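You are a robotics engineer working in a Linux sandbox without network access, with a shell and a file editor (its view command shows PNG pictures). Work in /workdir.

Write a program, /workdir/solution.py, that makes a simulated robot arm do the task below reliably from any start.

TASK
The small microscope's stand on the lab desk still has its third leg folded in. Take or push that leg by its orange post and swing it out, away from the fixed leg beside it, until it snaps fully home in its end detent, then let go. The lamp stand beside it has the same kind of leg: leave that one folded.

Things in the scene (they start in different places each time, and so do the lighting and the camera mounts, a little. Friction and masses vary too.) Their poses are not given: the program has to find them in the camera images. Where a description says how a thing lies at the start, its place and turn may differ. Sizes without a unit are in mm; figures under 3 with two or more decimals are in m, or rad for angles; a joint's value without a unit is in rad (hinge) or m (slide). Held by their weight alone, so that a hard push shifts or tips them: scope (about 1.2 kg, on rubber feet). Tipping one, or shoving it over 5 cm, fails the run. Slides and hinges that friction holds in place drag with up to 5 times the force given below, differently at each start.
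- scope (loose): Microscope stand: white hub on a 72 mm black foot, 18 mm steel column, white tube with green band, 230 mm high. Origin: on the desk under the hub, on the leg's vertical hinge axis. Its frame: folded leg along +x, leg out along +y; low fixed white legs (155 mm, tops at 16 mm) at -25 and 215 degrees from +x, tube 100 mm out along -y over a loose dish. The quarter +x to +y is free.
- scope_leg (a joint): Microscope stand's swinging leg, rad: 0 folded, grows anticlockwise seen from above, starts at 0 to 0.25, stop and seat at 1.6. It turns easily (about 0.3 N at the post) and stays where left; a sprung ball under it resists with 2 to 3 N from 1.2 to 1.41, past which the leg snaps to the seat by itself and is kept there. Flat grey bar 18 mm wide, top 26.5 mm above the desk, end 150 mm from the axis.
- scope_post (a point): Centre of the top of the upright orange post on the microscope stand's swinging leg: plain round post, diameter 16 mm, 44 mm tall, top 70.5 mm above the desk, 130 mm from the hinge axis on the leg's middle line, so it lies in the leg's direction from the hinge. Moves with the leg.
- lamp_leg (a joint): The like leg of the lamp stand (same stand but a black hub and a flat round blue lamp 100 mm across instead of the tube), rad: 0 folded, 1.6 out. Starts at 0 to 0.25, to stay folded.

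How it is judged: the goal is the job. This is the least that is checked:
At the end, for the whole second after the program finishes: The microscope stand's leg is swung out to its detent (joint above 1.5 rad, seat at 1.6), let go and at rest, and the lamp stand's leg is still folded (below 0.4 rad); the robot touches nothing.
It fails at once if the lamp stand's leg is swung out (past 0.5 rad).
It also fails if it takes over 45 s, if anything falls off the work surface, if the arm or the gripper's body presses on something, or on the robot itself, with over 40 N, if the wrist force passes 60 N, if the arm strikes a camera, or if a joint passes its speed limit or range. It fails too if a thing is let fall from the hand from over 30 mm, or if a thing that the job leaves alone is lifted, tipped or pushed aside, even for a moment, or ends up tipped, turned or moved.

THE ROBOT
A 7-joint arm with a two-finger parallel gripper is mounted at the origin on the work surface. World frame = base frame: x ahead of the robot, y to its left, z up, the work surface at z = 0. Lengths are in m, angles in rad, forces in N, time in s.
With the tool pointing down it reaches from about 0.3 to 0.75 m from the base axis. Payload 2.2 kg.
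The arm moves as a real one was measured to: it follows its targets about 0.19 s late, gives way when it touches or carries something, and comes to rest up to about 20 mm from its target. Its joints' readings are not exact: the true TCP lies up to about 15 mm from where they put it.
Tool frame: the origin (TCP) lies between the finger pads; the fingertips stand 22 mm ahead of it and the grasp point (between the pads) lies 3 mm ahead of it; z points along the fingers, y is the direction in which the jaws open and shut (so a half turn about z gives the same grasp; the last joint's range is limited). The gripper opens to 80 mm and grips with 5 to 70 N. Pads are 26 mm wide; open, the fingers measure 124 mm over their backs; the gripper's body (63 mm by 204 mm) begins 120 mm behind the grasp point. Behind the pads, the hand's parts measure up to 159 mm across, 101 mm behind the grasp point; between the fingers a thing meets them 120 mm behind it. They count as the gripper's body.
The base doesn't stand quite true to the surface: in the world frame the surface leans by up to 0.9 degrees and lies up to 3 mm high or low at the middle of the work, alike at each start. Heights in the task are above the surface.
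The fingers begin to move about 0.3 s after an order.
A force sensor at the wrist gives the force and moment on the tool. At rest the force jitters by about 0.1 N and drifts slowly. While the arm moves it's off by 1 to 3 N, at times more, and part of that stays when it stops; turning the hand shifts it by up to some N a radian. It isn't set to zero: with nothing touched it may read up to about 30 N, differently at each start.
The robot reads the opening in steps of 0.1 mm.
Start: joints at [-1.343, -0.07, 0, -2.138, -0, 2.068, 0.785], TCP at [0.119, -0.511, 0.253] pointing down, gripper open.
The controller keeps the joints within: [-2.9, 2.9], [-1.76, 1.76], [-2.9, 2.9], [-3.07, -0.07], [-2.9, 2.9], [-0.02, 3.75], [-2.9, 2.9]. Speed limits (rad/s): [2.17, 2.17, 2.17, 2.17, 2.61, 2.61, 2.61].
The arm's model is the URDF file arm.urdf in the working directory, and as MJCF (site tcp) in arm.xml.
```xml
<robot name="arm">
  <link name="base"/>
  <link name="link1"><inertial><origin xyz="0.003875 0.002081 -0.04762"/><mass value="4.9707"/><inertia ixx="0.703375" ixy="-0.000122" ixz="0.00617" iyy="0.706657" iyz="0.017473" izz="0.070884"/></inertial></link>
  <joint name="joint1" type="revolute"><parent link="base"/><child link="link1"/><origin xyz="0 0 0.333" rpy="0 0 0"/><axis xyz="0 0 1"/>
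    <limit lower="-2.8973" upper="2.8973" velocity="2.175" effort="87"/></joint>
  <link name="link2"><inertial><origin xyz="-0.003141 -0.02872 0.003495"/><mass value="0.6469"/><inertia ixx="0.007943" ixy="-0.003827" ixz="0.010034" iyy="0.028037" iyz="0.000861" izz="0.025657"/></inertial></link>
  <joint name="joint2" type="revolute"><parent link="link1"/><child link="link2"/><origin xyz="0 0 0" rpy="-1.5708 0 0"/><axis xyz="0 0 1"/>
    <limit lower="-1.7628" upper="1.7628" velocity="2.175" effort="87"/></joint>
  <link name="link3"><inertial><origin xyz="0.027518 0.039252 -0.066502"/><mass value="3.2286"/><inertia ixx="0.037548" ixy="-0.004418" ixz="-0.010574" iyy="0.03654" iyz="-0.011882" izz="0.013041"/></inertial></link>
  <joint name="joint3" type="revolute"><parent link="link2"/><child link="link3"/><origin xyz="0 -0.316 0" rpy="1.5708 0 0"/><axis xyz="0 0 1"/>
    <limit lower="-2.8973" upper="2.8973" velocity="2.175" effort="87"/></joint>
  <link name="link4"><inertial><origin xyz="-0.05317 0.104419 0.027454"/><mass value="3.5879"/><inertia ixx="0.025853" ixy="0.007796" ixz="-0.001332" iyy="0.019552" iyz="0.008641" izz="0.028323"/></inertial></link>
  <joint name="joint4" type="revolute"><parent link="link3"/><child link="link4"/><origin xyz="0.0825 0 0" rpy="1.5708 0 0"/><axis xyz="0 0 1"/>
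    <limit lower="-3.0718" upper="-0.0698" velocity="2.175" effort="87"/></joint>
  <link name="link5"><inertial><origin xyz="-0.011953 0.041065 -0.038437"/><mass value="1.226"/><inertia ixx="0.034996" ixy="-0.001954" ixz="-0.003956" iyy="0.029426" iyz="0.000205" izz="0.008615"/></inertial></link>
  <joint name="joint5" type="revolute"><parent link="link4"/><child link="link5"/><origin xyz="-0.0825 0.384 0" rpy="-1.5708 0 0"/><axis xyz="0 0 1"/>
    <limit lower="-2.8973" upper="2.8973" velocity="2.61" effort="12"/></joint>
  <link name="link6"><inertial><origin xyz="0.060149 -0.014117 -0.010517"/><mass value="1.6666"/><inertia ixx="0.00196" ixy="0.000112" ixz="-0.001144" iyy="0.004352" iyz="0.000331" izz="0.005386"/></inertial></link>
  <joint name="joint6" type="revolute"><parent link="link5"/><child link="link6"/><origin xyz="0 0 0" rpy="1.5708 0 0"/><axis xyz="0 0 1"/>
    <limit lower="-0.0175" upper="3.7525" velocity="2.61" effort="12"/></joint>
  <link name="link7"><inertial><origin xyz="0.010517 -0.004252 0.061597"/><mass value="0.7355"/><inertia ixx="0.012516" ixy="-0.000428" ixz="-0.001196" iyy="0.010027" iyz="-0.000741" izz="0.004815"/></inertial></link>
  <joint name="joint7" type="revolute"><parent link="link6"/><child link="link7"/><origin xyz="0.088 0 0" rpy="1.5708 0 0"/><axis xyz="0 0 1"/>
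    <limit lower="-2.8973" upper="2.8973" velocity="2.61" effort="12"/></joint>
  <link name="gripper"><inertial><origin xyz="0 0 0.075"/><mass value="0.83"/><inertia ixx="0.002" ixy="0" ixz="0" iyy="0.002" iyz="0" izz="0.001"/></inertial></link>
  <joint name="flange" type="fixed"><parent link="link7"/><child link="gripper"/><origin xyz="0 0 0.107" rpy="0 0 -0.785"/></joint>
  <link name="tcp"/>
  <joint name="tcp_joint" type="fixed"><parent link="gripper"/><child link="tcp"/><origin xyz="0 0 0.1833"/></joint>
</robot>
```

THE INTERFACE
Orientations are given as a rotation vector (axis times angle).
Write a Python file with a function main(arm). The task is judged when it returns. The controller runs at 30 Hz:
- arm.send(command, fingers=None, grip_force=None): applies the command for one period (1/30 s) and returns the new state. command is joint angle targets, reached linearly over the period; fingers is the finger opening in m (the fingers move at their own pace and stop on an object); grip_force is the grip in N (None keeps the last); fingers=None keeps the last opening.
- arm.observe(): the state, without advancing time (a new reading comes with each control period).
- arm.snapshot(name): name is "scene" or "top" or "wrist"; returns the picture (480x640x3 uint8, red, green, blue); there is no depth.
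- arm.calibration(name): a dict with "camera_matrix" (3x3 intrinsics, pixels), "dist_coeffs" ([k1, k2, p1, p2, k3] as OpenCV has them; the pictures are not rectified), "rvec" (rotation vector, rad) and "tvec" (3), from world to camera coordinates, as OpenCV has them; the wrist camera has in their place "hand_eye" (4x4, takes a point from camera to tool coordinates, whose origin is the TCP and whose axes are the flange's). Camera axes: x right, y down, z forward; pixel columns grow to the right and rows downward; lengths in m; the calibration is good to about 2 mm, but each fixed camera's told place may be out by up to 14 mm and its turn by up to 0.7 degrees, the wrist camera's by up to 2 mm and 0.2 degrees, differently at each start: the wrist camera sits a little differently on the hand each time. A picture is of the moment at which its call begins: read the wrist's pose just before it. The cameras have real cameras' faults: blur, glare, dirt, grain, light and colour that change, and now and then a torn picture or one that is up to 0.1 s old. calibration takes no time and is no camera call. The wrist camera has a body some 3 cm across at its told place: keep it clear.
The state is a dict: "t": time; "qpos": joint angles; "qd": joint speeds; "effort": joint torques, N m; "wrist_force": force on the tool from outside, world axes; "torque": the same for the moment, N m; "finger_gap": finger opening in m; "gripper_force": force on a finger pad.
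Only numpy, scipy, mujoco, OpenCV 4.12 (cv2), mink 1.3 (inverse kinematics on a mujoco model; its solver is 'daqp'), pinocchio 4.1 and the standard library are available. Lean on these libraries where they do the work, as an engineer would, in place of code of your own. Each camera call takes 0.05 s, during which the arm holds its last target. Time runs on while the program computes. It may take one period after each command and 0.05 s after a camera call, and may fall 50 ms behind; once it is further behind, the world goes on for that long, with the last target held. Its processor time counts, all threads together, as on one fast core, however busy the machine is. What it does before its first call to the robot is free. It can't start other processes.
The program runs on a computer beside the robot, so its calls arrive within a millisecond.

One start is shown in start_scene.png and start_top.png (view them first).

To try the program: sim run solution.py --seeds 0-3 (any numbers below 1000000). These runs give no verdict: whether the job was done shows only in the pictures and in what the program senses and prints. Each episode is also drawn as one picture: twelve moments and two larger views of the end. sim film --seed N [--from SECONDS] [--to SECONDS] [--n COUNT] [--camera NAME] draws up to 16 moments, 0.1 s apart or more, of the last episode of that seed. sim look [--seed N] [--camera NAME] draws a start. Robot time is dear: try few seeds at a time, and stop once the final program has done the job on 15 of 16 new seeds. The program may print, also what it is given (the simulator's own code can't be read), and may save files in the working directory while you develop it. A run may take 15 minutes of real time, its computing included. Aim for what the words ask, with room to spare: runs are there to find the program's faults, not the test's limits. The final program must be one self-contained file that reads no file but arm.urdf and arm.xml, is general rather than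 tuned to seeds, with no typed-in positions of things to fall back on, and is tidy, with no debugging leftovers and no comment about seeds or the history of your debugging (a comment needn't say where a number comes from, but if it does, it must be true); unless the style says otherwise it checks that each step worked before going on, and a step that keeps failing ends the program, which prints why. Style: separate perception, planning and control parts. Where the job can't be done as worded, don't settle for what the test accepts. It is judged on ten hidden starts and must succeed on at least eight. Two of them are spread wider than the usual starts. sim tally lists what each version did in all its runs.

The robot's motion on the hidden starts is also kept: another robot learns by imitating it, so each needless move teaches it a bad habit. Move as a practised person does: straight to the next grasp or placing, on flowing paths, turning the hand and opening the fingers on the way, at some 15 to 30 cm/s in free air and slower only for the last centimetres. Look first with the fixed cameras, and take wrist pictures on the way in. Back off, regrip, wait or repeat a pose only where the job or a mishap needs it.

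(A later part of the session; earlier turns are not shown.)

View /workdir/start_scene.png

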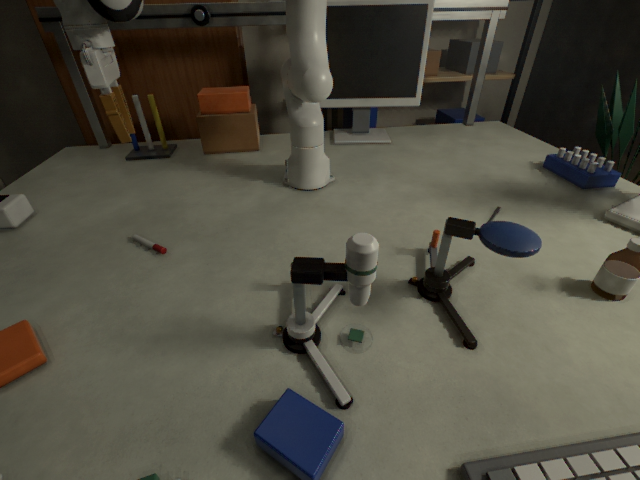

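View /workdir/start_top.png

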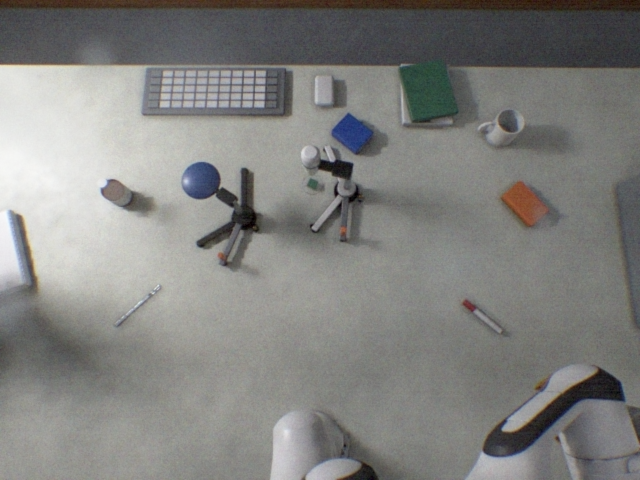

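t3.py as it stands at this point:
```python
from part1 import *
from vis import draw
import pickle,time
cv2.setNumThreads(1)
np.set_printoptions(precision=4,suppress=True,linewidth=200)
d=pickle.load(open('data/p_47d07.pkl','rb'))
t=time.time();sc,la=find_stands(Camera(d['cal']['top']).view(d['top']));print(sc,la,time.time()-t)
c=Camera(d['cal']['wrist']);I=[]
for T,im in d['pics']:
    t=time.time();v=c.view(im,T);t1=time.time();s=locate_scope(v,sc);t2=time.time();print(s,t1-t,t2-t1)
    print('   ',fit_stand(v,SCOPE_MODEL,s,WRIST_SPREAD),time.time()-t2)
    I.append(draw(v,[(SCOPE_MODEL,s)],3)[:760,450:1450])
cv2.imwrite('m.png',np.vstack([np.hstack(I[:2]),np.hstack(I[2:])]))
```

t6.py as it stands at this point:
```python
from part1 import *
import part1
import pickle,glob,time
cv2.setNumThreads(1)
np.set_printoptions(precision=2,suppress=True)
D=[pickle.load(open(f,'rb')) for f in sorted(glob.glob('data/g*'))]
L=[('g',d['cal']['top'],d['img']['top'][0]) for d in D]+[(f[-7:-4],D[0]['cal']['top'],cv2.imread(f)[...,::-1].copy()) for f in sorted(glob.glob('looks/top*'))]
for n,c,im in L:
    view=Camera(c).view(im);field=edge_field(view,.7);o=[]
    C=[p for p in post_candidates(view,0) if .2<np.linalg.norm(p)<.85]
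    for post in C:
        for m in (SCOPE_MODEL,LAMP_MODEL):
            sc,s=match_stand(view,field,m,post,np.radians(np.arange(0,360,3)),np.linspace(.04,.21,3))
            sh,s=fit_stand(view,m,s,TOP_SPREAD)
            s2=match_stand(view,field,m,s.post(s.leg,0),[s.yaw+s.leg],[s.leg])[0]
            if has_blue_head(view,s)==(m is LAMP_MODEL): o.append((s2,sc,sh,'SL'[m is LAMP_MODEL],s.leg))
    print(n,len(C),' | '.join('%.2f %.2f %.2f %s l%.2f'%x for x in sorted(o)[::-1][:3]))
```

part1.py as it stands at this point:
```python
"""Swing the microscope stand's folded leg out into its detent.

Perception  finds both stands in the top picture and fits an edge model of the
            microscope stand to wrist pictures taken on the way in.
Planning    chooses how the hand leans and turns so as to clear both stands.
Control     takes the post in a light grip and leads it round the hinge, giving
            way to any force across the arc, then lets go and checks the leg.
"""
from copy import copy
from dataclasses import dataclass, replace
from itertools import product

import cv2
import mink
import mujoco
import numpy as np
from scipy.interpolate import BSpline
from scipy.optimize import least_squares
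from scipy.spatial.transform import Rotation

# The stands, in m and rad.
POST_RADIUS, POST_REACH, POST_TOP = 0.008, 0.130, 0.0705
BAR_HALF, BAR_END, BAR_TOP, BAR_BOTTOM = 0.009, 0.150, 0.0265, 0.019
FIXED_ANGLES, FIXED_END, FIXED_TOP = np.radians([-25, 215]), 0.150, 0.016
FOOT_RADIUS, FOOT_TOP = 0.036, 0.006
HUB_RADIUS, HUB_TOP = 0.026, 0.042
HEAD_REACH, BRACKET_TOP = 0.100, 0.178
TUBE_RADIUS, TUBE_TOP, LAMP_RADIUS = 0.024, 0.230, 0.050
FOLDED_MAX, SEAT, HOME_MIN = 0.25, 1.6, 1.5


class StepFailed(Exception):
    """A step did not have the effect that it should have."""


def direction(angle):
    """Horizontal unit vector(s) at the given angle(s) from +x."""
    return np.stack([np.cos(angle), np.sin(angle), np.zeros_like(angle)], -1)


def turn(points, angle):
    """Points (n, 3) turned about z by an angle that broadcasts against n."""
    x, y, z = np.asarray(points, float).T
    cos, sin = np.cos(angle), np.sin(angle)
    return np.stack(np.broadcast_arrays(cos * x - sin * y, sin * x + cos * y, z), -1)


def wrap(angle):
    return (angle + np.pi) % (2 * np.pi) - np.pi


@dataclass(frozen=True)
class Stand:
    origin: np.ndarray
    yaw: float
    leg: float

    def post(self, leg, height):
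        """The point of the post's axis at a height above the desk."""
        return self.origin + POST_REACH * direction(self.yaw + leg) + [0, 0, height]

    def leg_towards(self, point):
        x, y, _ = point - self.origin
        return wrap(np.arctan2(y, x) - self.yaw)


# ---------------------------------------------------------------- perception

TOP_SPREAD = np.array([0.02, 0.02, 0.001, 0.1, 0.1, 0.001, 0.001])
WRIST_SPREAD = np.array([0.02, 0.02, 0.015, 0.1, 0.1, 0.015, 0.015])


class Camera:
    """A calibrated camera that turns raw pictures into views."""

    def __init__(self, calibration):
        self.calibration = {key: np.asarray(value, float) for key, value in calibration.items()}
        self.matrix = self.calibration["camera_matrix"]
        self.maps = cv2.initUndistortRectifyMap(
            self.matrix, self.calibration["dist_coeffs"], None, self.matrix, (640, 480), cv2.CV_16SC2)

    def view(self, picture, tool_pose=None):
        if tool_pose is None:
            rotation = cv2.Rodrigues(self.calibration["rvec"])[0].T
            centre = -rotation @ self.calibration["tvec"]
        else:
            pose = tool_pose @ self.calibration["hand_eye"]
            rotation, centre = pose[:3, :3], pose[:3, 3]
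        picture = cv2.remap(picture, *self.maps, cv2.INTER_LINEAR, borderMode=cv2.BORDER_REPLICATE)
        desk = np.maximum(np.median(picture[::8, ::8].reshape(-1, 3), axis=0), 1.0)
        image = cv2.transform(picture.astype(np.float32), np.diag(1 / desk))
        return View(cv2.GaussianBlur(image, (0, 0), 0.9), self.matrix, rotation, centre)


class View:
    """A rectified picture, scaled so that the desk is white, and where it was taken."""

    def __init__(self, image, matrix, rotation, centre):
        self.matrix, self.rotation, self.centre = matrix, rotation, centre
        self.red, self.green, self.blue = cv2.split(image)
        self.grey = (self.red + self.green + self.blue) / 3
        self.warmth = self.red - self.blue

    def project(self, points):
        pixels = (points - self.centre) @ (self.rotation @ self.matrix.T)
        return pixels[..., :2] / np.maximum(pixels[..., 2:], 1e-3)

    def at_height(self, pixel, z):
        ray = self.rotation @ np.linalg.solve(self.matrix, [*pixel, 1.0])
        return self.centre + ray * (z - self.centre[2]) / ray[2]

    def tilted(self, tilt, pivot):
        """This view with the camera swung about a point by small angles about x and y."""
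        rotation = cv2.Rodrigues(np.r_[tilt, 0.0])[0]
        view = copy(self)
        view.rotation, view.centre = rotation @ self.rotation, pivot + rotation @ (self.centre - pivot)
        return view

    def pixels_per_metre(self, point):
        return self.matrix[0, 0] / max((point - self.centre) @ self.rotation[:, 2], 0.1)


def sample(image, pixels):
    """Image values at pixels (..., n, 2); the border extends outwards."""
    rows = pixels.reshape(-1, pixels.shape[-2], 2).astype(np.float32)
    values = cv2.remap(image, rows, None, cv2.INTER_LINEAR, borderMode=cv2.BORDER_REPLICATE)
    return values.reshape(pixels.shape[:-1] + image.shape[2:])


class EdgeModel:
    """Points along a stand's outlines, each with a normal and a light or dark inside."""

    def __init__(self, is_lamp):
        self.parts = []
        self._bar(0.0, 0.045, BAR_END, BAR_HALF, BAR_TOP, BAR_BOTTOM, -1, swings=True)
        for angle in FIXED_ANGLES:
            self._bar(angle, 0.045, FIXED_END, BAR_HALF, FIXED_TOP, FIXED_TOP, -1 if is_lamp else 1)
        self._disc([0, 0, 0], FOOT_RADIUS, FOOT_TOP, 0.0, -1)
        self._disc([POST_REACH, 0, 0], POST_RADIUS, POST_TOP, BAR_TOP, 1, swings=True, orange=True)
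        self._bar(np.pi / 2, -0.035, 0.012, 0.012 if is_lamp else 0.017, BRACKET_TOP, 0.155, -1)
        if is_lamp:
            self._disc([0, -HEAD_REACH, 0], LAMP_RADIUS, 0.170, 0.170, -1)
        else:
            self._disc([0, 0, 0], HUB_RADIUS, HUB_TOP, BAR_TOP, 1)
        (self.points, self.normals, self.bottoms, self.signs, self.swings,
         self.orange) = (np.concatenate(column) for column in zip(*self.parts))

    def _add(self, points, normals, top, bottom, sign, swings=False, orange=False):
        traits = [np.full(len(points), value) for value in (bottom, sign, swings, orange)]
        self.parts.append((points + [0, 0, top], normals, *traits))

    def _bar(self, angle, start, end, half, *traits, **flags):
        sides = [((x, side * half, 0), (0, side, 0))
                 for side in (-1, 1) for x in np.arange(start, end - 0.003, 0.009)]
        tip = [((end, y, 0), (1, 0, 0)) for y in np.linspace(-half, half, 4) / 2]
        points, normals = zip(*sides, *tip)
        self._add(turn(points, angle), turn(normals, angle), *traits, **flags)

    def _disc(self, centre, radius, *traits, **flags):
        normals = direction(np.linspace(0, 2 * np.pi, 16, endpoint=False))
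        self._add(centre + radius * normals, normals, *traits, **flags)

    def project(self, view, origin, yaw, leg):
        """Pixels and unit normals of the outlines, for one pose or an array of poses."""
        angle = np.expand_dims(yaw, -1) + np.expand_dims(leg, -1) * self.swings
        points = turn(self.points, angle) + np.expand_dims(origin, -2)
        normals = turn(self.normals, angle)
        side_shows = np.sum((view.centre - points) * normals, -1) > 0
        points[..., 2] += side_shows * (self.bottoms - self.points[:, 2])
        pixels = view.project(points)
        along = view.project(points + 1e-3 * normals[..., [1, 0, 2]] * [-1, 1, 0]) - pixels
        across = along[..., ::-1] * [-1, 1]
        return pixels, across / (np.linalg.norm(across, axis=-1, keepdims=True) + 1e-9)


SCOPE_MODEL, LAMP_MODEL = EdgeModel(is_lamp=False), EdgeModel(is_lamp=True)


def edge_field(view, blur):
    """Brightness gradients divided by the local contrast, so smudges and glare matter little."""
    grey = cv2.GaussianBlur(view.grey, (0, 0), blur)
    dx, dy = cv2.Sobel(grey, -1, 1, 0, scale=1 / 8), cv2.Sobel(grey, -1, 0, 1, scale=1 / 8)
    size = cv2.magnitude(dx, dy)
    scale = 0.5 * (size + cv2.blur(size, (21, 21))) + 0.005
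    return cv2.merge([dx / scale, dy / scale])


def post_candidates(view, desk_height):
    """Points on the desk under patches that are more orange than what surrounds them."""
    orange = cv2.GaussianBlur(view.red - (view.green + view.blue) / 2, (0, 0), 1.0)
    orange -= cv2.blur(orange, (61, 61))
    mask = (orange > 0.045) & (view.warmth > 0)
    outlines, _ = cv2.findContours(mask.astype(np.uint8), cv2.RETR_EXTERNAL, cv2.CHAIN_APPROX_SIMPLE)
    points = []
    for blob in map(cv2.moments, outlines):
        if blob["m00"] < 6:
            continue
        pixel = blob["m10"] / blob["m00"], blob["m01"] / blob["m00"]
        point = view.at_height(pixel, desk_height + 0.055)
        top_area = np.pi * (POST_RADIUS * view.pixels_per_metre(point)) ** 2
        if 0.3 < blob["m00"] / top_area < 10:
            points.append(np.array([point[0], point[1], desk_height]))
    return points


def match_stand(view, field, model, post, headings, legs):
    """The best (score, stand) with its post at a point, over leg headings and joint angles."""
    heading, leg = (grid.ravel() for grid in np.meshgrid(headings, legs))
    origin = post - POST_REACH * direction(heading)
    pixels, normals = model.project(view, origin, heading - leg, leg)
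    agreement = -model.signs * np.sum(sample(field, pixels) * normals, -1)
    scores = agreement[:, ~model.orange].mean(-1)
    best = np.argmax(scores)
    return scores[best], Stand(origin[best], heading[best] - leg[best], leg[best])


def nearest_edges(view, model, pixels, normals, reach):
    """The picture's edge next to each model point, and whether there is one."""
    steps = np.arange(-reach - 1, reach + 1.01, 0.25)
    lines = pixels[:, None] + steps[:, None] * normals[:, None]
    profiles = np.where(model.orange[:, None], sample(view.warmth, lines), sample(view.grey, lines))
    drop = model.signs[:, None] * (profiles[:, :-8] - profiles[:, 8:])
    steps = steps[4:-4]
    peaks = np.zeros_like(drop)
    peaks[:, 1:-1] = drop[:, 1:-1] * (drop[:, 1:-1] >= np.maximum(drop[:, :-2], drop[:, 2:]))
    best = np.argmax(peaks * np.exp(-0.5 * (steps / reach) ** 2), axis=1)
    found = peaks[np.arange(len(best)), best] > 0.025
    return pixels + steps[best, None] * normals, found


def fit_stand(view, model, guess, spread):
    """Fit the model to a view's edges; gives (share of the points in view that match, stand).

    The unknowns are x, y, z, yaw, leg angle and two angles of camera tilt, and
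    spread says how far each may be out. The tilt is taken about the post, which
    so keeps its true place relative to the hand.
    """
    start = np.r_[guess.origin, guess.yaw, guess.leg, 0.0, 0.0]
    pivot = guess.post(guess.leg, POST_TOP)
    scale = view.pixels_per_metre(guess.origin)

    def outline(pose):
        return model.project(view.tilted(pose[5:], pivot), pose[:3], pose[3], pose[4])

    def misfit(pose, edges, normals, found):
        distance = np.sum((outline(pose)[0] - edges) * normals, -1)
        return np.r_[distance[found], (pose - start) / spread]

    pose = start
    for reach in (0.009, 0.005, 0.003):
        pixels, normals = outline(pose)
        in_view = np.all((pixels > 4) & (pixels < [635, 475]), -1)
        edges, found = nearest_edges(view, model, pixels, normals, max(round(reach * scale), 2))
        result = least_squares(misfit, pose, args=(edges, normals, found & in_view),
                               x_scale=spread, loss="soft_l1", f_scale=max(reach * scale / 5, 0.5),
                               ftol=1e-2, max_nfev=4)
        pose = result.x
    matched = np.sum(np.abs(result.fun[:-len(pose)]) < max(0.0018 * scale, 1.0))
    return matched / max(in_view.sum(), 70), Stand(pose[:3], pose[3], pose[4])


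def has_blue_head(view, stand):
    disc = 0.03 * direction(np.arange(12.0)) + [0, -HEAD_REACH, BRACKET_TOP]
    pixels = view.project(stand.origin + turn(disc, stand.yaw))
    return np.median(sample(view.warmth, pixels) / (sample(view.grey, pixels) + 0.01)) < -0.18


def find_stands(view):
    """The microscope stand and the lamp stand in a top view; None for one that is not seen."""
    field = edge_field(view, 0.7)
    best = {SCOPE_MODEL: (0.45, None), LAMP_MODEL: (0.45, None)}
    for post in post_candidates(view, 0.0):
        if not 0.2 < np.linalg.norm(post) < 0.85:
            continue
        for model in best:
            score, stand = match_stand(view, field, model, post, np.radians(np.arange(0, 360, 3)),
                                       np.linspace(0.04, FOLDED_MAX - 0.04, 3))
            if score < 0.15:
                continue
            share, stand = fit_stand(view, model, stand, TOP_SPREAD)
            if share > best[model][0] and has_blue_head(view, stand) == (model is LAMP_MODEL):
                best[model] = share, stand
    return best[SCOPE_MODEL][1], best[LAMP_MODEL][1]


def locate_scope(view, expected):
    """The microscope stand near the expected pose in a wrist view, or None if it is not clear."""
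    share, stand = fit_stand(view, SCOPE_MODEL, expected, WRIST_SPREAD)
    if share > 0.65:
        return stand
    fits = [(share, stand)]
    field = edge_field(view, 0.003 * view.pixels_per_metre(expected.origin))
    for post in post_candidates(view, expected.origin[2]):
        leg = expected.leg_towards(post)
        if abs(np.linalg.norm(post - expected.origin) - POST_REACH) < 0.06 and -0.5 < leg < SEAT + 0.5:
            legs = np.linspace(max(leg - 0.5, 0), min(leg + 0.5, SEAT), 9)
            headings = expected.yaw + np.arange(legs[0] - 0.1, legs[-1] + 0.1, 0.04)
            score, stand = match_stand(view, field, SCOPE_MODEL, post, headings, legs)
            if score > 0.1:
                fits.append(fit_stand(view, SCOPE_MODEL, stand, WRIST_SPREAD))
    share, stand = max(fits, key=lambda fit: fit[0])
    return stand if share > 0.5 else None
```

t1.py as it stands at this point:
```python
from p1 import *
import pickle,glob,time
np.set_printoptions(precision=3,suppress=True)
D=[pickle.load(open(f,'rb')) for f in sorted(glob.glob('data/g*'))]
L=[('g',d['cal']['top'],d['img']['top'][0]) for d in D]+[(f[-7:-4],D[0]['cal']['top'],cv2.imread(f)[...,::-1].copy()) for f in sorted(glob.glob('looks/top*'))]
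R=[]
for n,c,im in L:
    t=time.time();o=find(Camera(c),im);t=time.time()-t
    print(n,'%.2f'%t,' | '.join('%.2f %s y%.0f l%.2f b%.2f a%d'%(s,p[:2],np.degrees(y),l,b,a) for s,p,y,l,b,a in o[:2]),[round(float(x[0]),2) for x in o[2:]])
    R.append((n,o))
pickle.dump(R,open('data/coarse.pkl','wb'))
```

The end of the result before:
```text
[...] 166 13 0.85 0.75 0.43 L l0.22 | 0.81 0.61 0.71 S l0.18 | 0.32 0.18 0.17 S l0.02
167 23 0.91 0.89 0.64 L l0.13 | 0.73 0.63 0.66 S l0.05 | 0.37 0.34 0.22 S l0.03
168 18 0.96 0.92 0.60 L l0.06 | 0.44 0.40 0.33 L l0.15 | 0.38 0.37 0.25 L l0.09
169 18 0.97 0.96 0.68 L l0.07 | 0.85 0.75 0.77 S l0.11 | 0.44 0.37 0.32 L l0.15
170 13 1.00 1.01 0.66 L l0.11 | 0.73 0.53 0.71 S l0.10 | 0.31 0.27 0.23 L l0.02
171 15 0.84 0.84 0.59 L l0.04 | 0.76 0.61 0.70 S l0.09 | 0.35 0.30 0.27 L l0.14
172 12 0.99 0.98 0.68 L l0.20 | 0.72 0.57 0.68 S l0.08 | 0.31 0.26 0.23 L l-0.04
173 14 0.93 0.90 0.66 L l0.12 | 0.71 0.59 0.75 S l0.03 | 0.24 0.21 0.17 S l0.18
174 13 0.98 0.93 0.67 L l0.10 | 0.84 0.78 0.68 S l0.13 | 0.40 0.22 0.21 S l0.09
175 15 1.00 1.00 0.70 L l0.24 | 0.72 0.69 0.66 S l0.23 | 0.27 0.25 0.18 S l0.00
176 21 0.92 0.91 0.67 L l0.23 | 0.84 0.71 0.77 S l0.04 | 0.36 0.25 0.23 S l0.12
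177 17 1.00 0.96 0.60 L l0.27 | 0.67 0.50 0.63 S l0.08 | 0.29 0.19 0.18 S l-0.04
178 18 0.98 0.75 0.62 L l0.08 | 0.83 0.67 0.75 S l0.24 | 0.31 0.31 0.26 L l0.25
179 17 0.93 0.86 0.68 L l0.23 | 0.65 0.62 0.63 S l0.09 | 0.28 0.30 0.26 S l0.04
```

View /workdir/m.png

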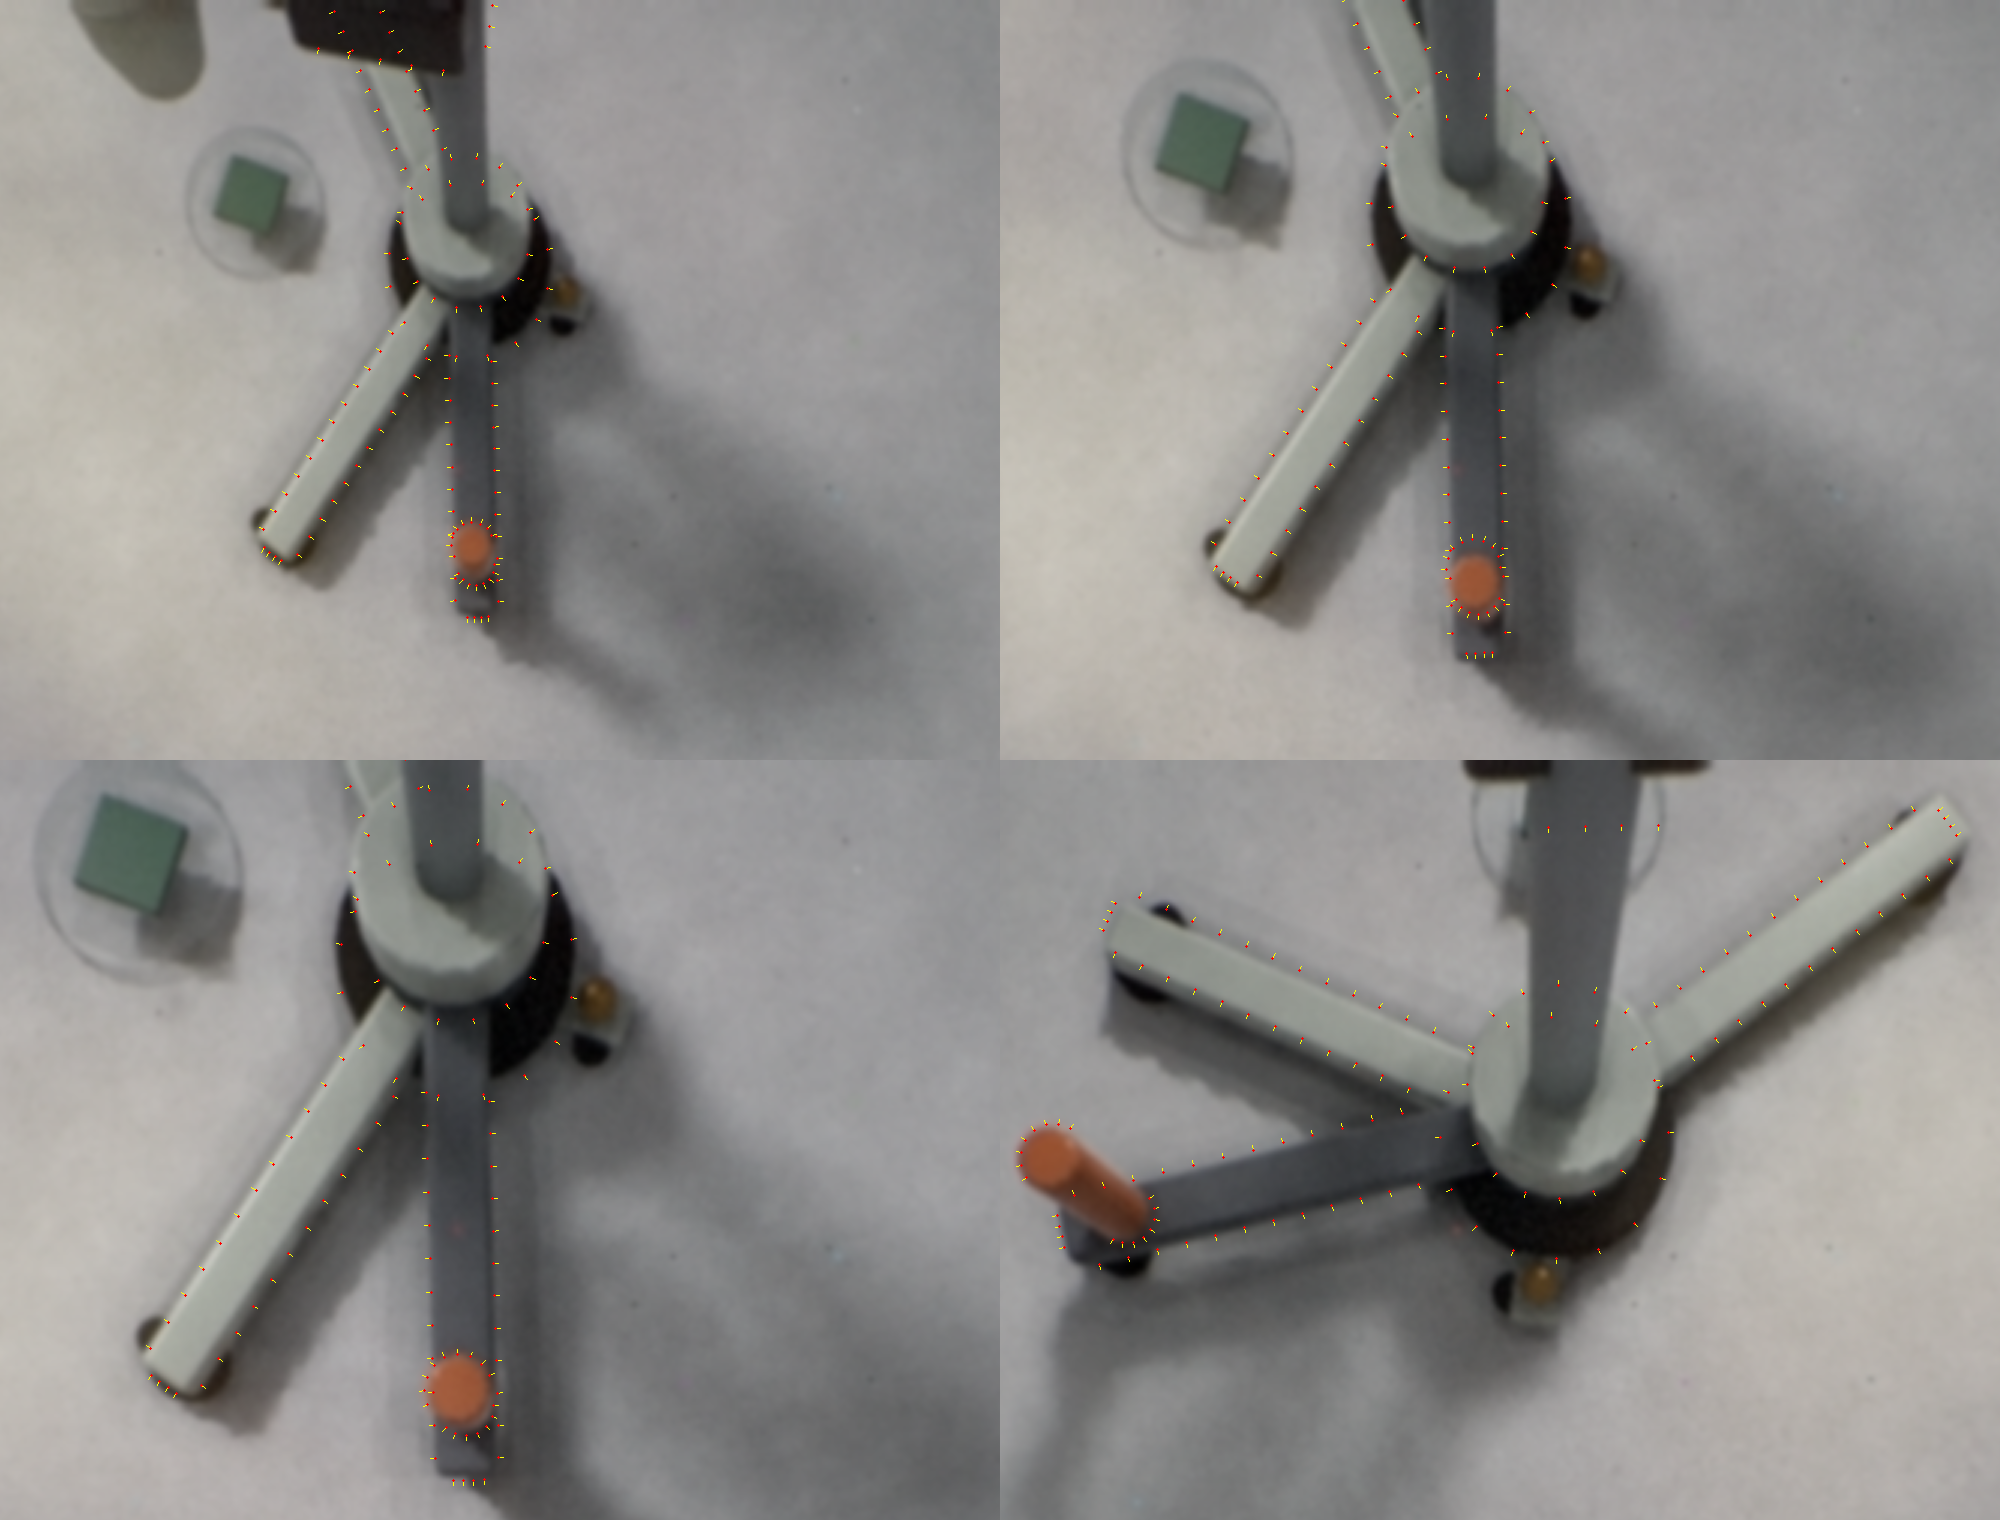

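```bash
cd /workdir; python3 -c "
import numpy as np,cv2
I=[cv2.resize(cv2.imread(f'looks/top_{s}.png')[120:330,150:470],None,fx=2.5,fy=2.5,interpolation=cv2.INTER_CUBIC) for s in (103,140,168,143)]
cv2.imwrite('m.png',np.vstack([np.hstack(I[i:i+2]) for i in range(0,4,2)]))"
```

View /workdir/m.png

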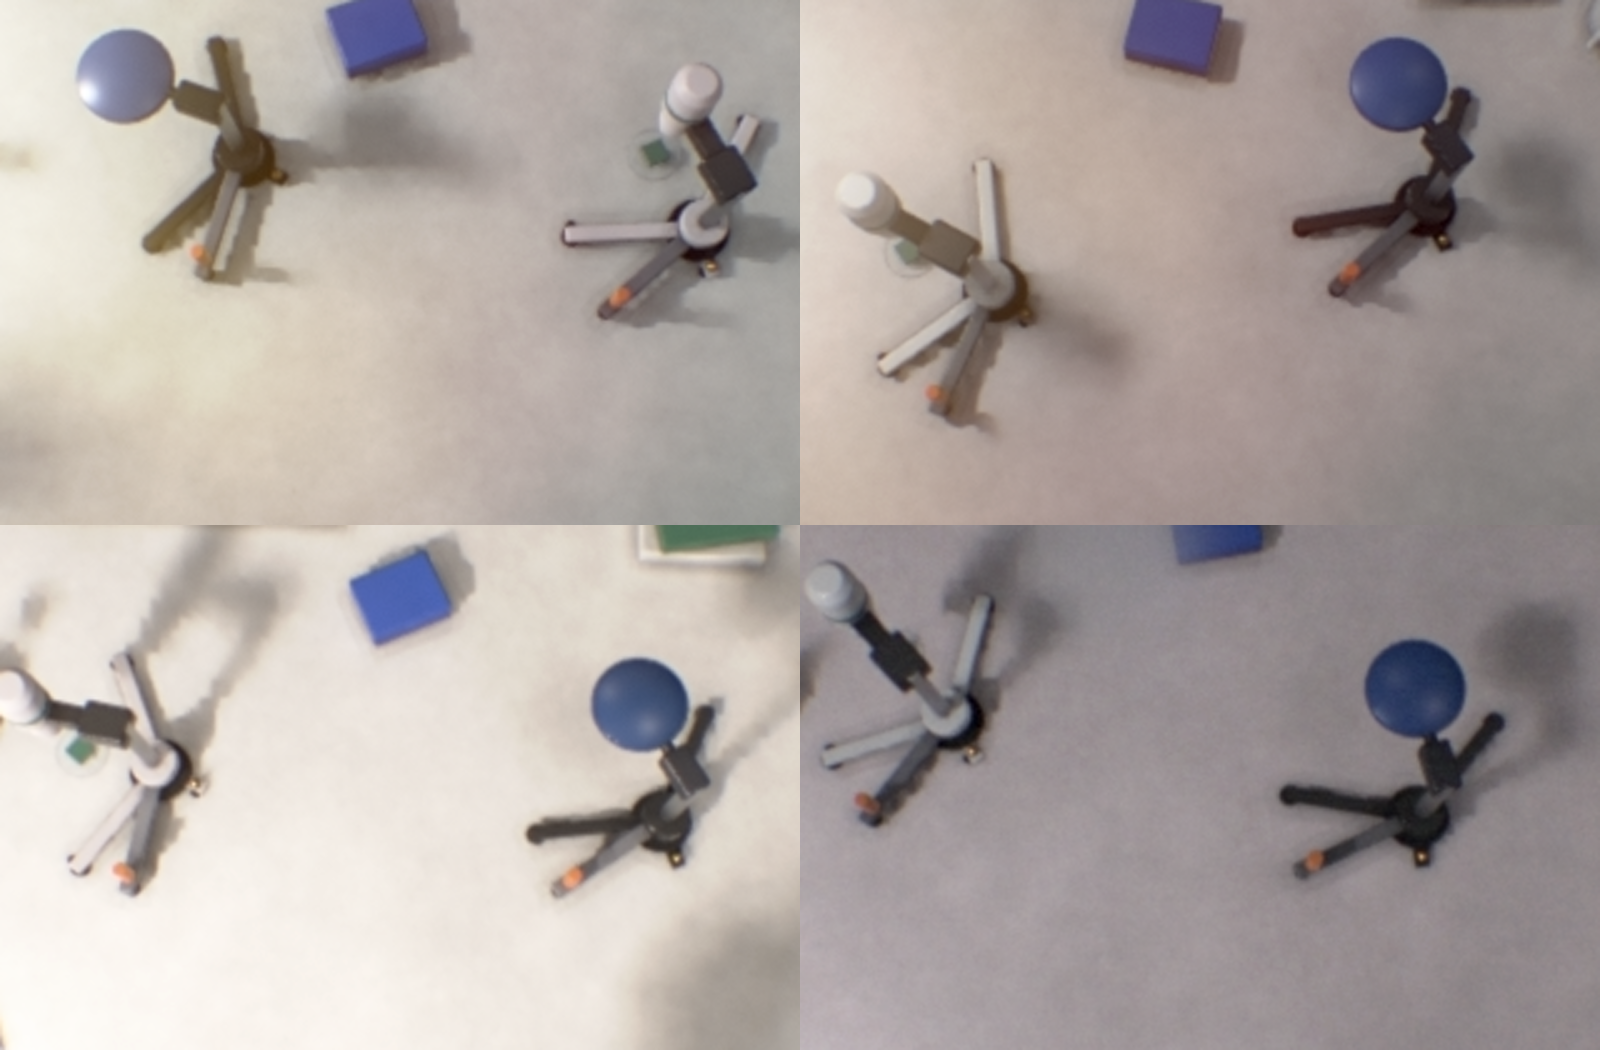

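```bash
cd /workdir; python3 - <<'E'
s=open('part1.py').read()
s=s.replace("HUB_RADIUS, HUB_TOP = 0.026, 0.042","HUB_RADIUS, HUB_TOP, HUB_BOTTOM = 0.026, 0.042, 0.031").replace("HUB_TOP, BAR_TOP, 1","HUB_TOP, HUB_BOTTOM, 1")
s=s.replace("FIXED_ANGLES, FIXED_END, FIXED_TOP = np.radians([-25, 215]), 0.150, 0.016","FIXED_ANGLES = np.radians([-25, 215])\nFIXED_HALF, FIXED_END, FIXED_TOP = 0.008, 0.150, 0.016").replace("FIXED_END, BAR_HALF","FIXED_END, FIXED_HALF")
a=s.index("def post_candidates");b=s.index("def nearest_edges")
s=s[:a]+'''def post_candidates(view, near, count):
    """Points at the height of `near` under the most orange post-sized spots, best first."""
    size = 0.8 * POST_RADIUS * view.pixels_per_metre(near + [0, 0, POST_TOP]) / 2
    orange = cv2.pyrDown(view.red - (view.green + view.blue) / 2)
    spots = cv2.GaussianBlur(orange, (0, 0), size) - cv2.GaussianBlur(orange, (0, 0), 2 * size)
    rows, columns = np.nonzero((spots == cv2.dilate(spots, np.ones((11, 11)))) & (spots > 0.008))
    order = np.argsort(-spots[rows, columns])[:count]
    middle = np.array([0, 0, 0.055])
    return [view.at_height((2 * columns[i], 2 * rows[i]), near[2] + middle[2]) - middle for i in order]


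def best_pose(view, field, model, post, shifts, headings, legs):
    """The (score, stand) that best suits the edges, on a grid of poses round a post."""
    x, y, heading, leg = (grid.ravel() for grid in np.meshgrid(shifts, shifts, headings, legs))
    origin = post + np.c_[x, y, np.zeros_like(x)] - POST_REACH * direction(heading)
    pixels, normals = model.project(view, origin, heading - leg, leg)
    agreement = -model.signs * np.sum(sample(field, pixels) * normals, -1)
    scores = agreement[:, ~model.orange].mean(-1)
    best = np.argmax(scores)
    return scores[best], Stand(origin[best], heading[best] - leg[best], leg[best])


'''+s[b:]
a=s.index("def find_stands")
s=s[:a]+'''def find_stand(view, field, model, posts):
    """The folded stand of the model's kind at one of the posts in a top view, or None."""
    steps = np.array([-1, 0, 1])
    rough = [best_pose(view, field, model, post, [0], np.radians(np.arange(0, 360, 4)),
                       FOLDED_MAX * (0.5 + steps / 3)) for post in posts]
    best_score, best = MIN_TOP_SCORE, None
    for _, stand in sorted(rough, key=lambda match: -match[0])[:3]:
        for size in (1.0, 0.5):
            _, stand = best_pose(view, field, model, stand.post(stand.leg, 0), 0.004 * size * steps,
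                                 stand.heading + 0.04 * size * steps, stand.leg + 0.06 * size * steps)
        _, stand = fit_stand(view, model, stand, TOP_SPREAD)
        score, _ = best_pose(view, field, model, stand.post(stand.leg, 0), [0], [stand.heading], [stand.leg])
        if score > best_score and (model is LAMP_MODEL or not has_blue_head(view, stand)):
            best_score, best = score, stand
    return best


def find_stands(view):
    """The microscope stand and the lamp stand in a top view; None for one that is not seen."""
    field = edge_field(view, 0.7)
    middle = view.at_height(view.matrix[:2, 2], 0.0)
    posts = [post for post in post_candidates(view, middle, 60) if 0.2 < np.linalg.norm(post) < 0.82][:12]
    return tuple(find_stand(view, field, model, posts) for model in (SCOPE_MODEL, LAMP_MODEL))


def locate_scope(view, expected):
    """The microscope stand near the expected pose in a wrist view, or None if it is not clear."""
    guesses = []
    for post in post_candidates(view, expected.origin, 30):
        shift = post - expected.post(expected.leg, 0)
        leg = expected.leg_towards(post)
        if np.linalg.norm(shift) < 0.07:
            guesses.append(replace(expected, origin=expected.origin + shift))
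        if np.linalg.norm(post - expected.post(leg, 0)) < 0.015 and -0.1 < leg < SEAT + 0.1:
            guesses.append(replace(expected, leg=leg))
    field = edge_field(view, 0.002 * view.pixels_per_metre(expected.origin))
    steps = np.array([-1, 0, 1])
    matches = [best_pose(view, field, SCOPE_MODEL, guess.post(guess.leg, 0), 0.004 * steps,
                         guess.heading + 0.04 * steps, [guess.leg]) for guess in [expected] + guesses[:6]]
    _, stand = max(matches, key=lambda match: match[0])
    share, stand = fit_stand(view, SCOPE_MODEL, stand, WRIST_SPREAD)
    return stand if share > MIN_WRIST_SHARE else None
'''
s=s.replace("0.015, 0.015])\n","0.015, 0.015])\nMIN_TOP_SCORE, MIN_WRIST_SHARE = 0.5, 0.45\n")
s=s.replace('''    def post(self''','''    @property
    def heading(self):
        """The direction of the swinging leg in the world."""
        return self.yaw + self.leg

    def post(self''')
open('part1.py','w').write(s)
E
python3 t3.py; sed -i '/^for n,c,im/,$d' t6.py; cat >> t6.py <<'E'
R=[];T=[]
for n,c,im in L:
    t=time.time();view=Camera(c).view(im);S=find_stands(view);T.append(time.time()-t);field=edge_field(view,.7)
    print(n,*['None' if s is None else '%.2f l%.2f'%(best_pose(view,field,m,s.post(s.leg,0),[0],[s.heading],[s.leg])[0],s.leg) for s,m in zip(S,(SCOPE_MODEL,LAMP_MODEL))],end=' | ')
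    R.append((n,[None if s is None else (s.origin,s.yaw,s.leg) for s in S]))
print(np.mean(T));pickle.dump(R,open('data/coarse.pkl','wb'))
E
python3 t6.py
```

```text
Stand(origin=array([ 0.5657, -0.1442, -0.0001]), yaw=np.float64(2.4332063274471025), leg=np.float64(0.20282640076704875)) Stand(origin=array([ 0.512 ,  0.3473, -0.0001]), yaw=np.float64(2.1900387930948475), leg=np.float64(0.07862669028508505)) 0.2527809143066406
Stand(origin=array([ 0.5875, -0.1608,  0.0043]), yaw=np.float64(2.451045713866668), leg=np.float64(0.20233875795319725)) 0.0054891109466552734 0.023754358291625977
    (np.float64(0.76), Stand(origin=array([ 0.5871, -0.1606,  0.0047]), yaw=np.float64(2.4516933495805504), leg=np.float64(0.2022833109649887))) 0.011785030364990234
Stand(origin=array([ 0.5868, -0.1591,  0.0033]), yaw=np.float64(2.4509299066573784), leg=np.float64(0.20203375978023427)) 0.007590532302856445 0.022800207138061523
    (np.float64(0.7747747747747747), Stand(origin=array([ 0.5864, -0.1587,  0.0052]), yaw=np.float64(2.454419804263987), leg=np.float64(0.19775439546106907))) 0.010811328887939453
Stand(origin=array([ 0.5859, -0.1577,  0.0018]), yaw=np.float64(2.4474667525241713), leg=np.float64(0.2029438441116138)) 0.004746198654174805 0.02188253402709961
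    (np.float64(0.8), Stand(origin=array([ 0.5858, -0.1576,  0.002 ]), yaw=np.float64(2.4476875634162636), leg=np.float64(0.2034544786466419))) 0.011049270629882812
Stand(origin=array([ 0.5773, -0.171 ,  0.0043]), yaw=np.float64(2.4504914424519546), leg=np.float64(0.19106630994838122)) 0.011624574661254883 0.017195940017700195
    (np.float64(0.8088235294117647), Stand(origin=array([ 0.5782, -0.1681, -0.0027]), yaw=np.float64(2.443768828961971), leg=np.float64(0.20598659524066473))) 0.012573480606079102
g 0.71 l0.20 0.99 l0.08 | g 0.89 l0.18 1.00 l0.11 | g 0.92 l0.01 0.92 l0.18 | g 0.65 l0.08 0.85 l0.03 | g 0.80 l0.05 0.93 l0.20 | 100 0.99 l0.15 0.98 l0.16 | 101 0.82 l0.01 0.93 l0.24 | 102 0.73 l0.14 0.94 l0.22 | 103 0.83 l0.25 0.80 l0.12 | 104 0.84 l0.21 0.97 l0.15 | 105 0.58 l0.07 0.95 l0.08 | 106 0.80 l0.06 0.90 l0.02 | 107 0.96 l0.05 0.89 l0.18 | 108 0.75 l0.03 0.85 l0.26 | 109 0.73 l0.06 0.95 l0.21 | 110 0.73 l0.16 0.94 l0.13 | 111 0.92 l0.13 0.88 l0.10 | 112 0.89 l0.22 0.98 l0.25 | 113 0.85 l0.04 1.00 l0.07 | 114 0.86 l0.06 0.85 l0.13 | 115 0.74 l0.05 0.95 l0.14 | 116 0.74 l0.27 0.81 l0.04 | 117 0.79 l0.22 0.96 l0.23 | 118 0.73 l0.11 0.88 l0.14 | 119 0.85 l0.19 1.01 l0.18 | 120 0.65 l0.05 0.84 l0.16 | 121 0.85 l0.11 0.97 l0.20 | 122 0.73 l0.04 1.03 l0.21 | 123 0.74 l0.07 0.98 l0.19 | 124 0.78 l0.09 0.89 l0.21 | 125 0.84 l0.21 0.71 l0.10 | 126 0.66 l0.13 0.97 l0.05 | 127 0.80 l0.13 0.91 l0.22 | 128 0.82 l0.19 0.91 l0.07 | 129 0.73 l0.17 1.02 l0.23 | 130 0.78 l0.04 0.99 l0.24 | 131 0.74 l0.04 1.00 l0.14 | 132 0.81 l0.25 0.77 l0.17 | 133 0.74 l0.15 0.94 l0.05 | 134 0.86 l0.09 0.84 l0.21 | 135 0.88 l0.23 0.99 l0.06 | 136 0.78 l0.16 0.80 l0.17 | 137 0.88 l0.16 0.93 l0.07 | 138 0.87 l0.10 0.98 l0.15 | 139 0.51 l-0.04 0.90 l0.06 | 140 0.82 l0.15 0.84 l0.17 | 141 0.74 l0.21 1.01 l0.17 | 142 0.83 l0.17 0.97 l0.23 | 143 0.90 l0.20 1.06 l0.20 | 144 0.76 l0.05 0.85 l0.23 | 145 0.69 l0.15 0.81 l0.01 | 146 0.96 l0.13 0.92 l0.21 | 147 0.70 l0.01 0.86 l0.03 | 148 0.84 l0.09 0.98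 l0.11 | 149 0.86 l0.20 0.89 l0.03 | 150 0.73 l0.21 0.89 l0.12 | 151 0.89 l0.10 0.96 l0.08 | 152 0.78 l0.23 1.01 l0.06 | 153 0.76 l0.23 0.86 l0.12 | 154 0.92 l0.12 0.90 l-0.00 | 155 0.77 l0.07 0.92 l0.12 | 156 0.80 l0.21 0.93 l0.07 | 157 0.88 l0.21 1.11 l0.24 | 158 0.76 l0.01 0.79 l0.22 | 159 0.84 l0.11 1.00 l0.12 | 160 0.88 l0.12 1.08 l0.13 | 161 0.79 l0.15 1.10 l0.07 | 162 0.88 l0.25 0.98 l0.02 | 163 0.80 l0.11 0.97 l0.17 | 164 0.87 l0.24 0.84 l0.19 | 165 0.79 l0.15 0.96 l0.21 | 166 0.82 l0.19 0.82 l0.26 | 167 0.77 l0.04 0.90 l0.14 | 168 0.64 l0.06 0.94 l0.05 | 169 0.86 l0.12 0.96 l0.08 | 170 0.75 l0.10 0.97 l0.12 | 171 0.79 l0.09 0.91 l0.13 | 172 0.73 l0.08 0.97 l0.20 | 173 0.73 l0.03 0.87 l0.13 | 174 0.86 l0.13 0.97 l0.10 | 175 0.74 l0.23 0.93 l0.26 | 176 0.85 l0.04 0.89 l0.24 | 177 0.70 l0.09 0.94 l0.28 | 178 0.84 l0.24 0.92 l0.11 | 179 0.67 l0.08 0.92 l0.23 | 0.26133517938501694
```

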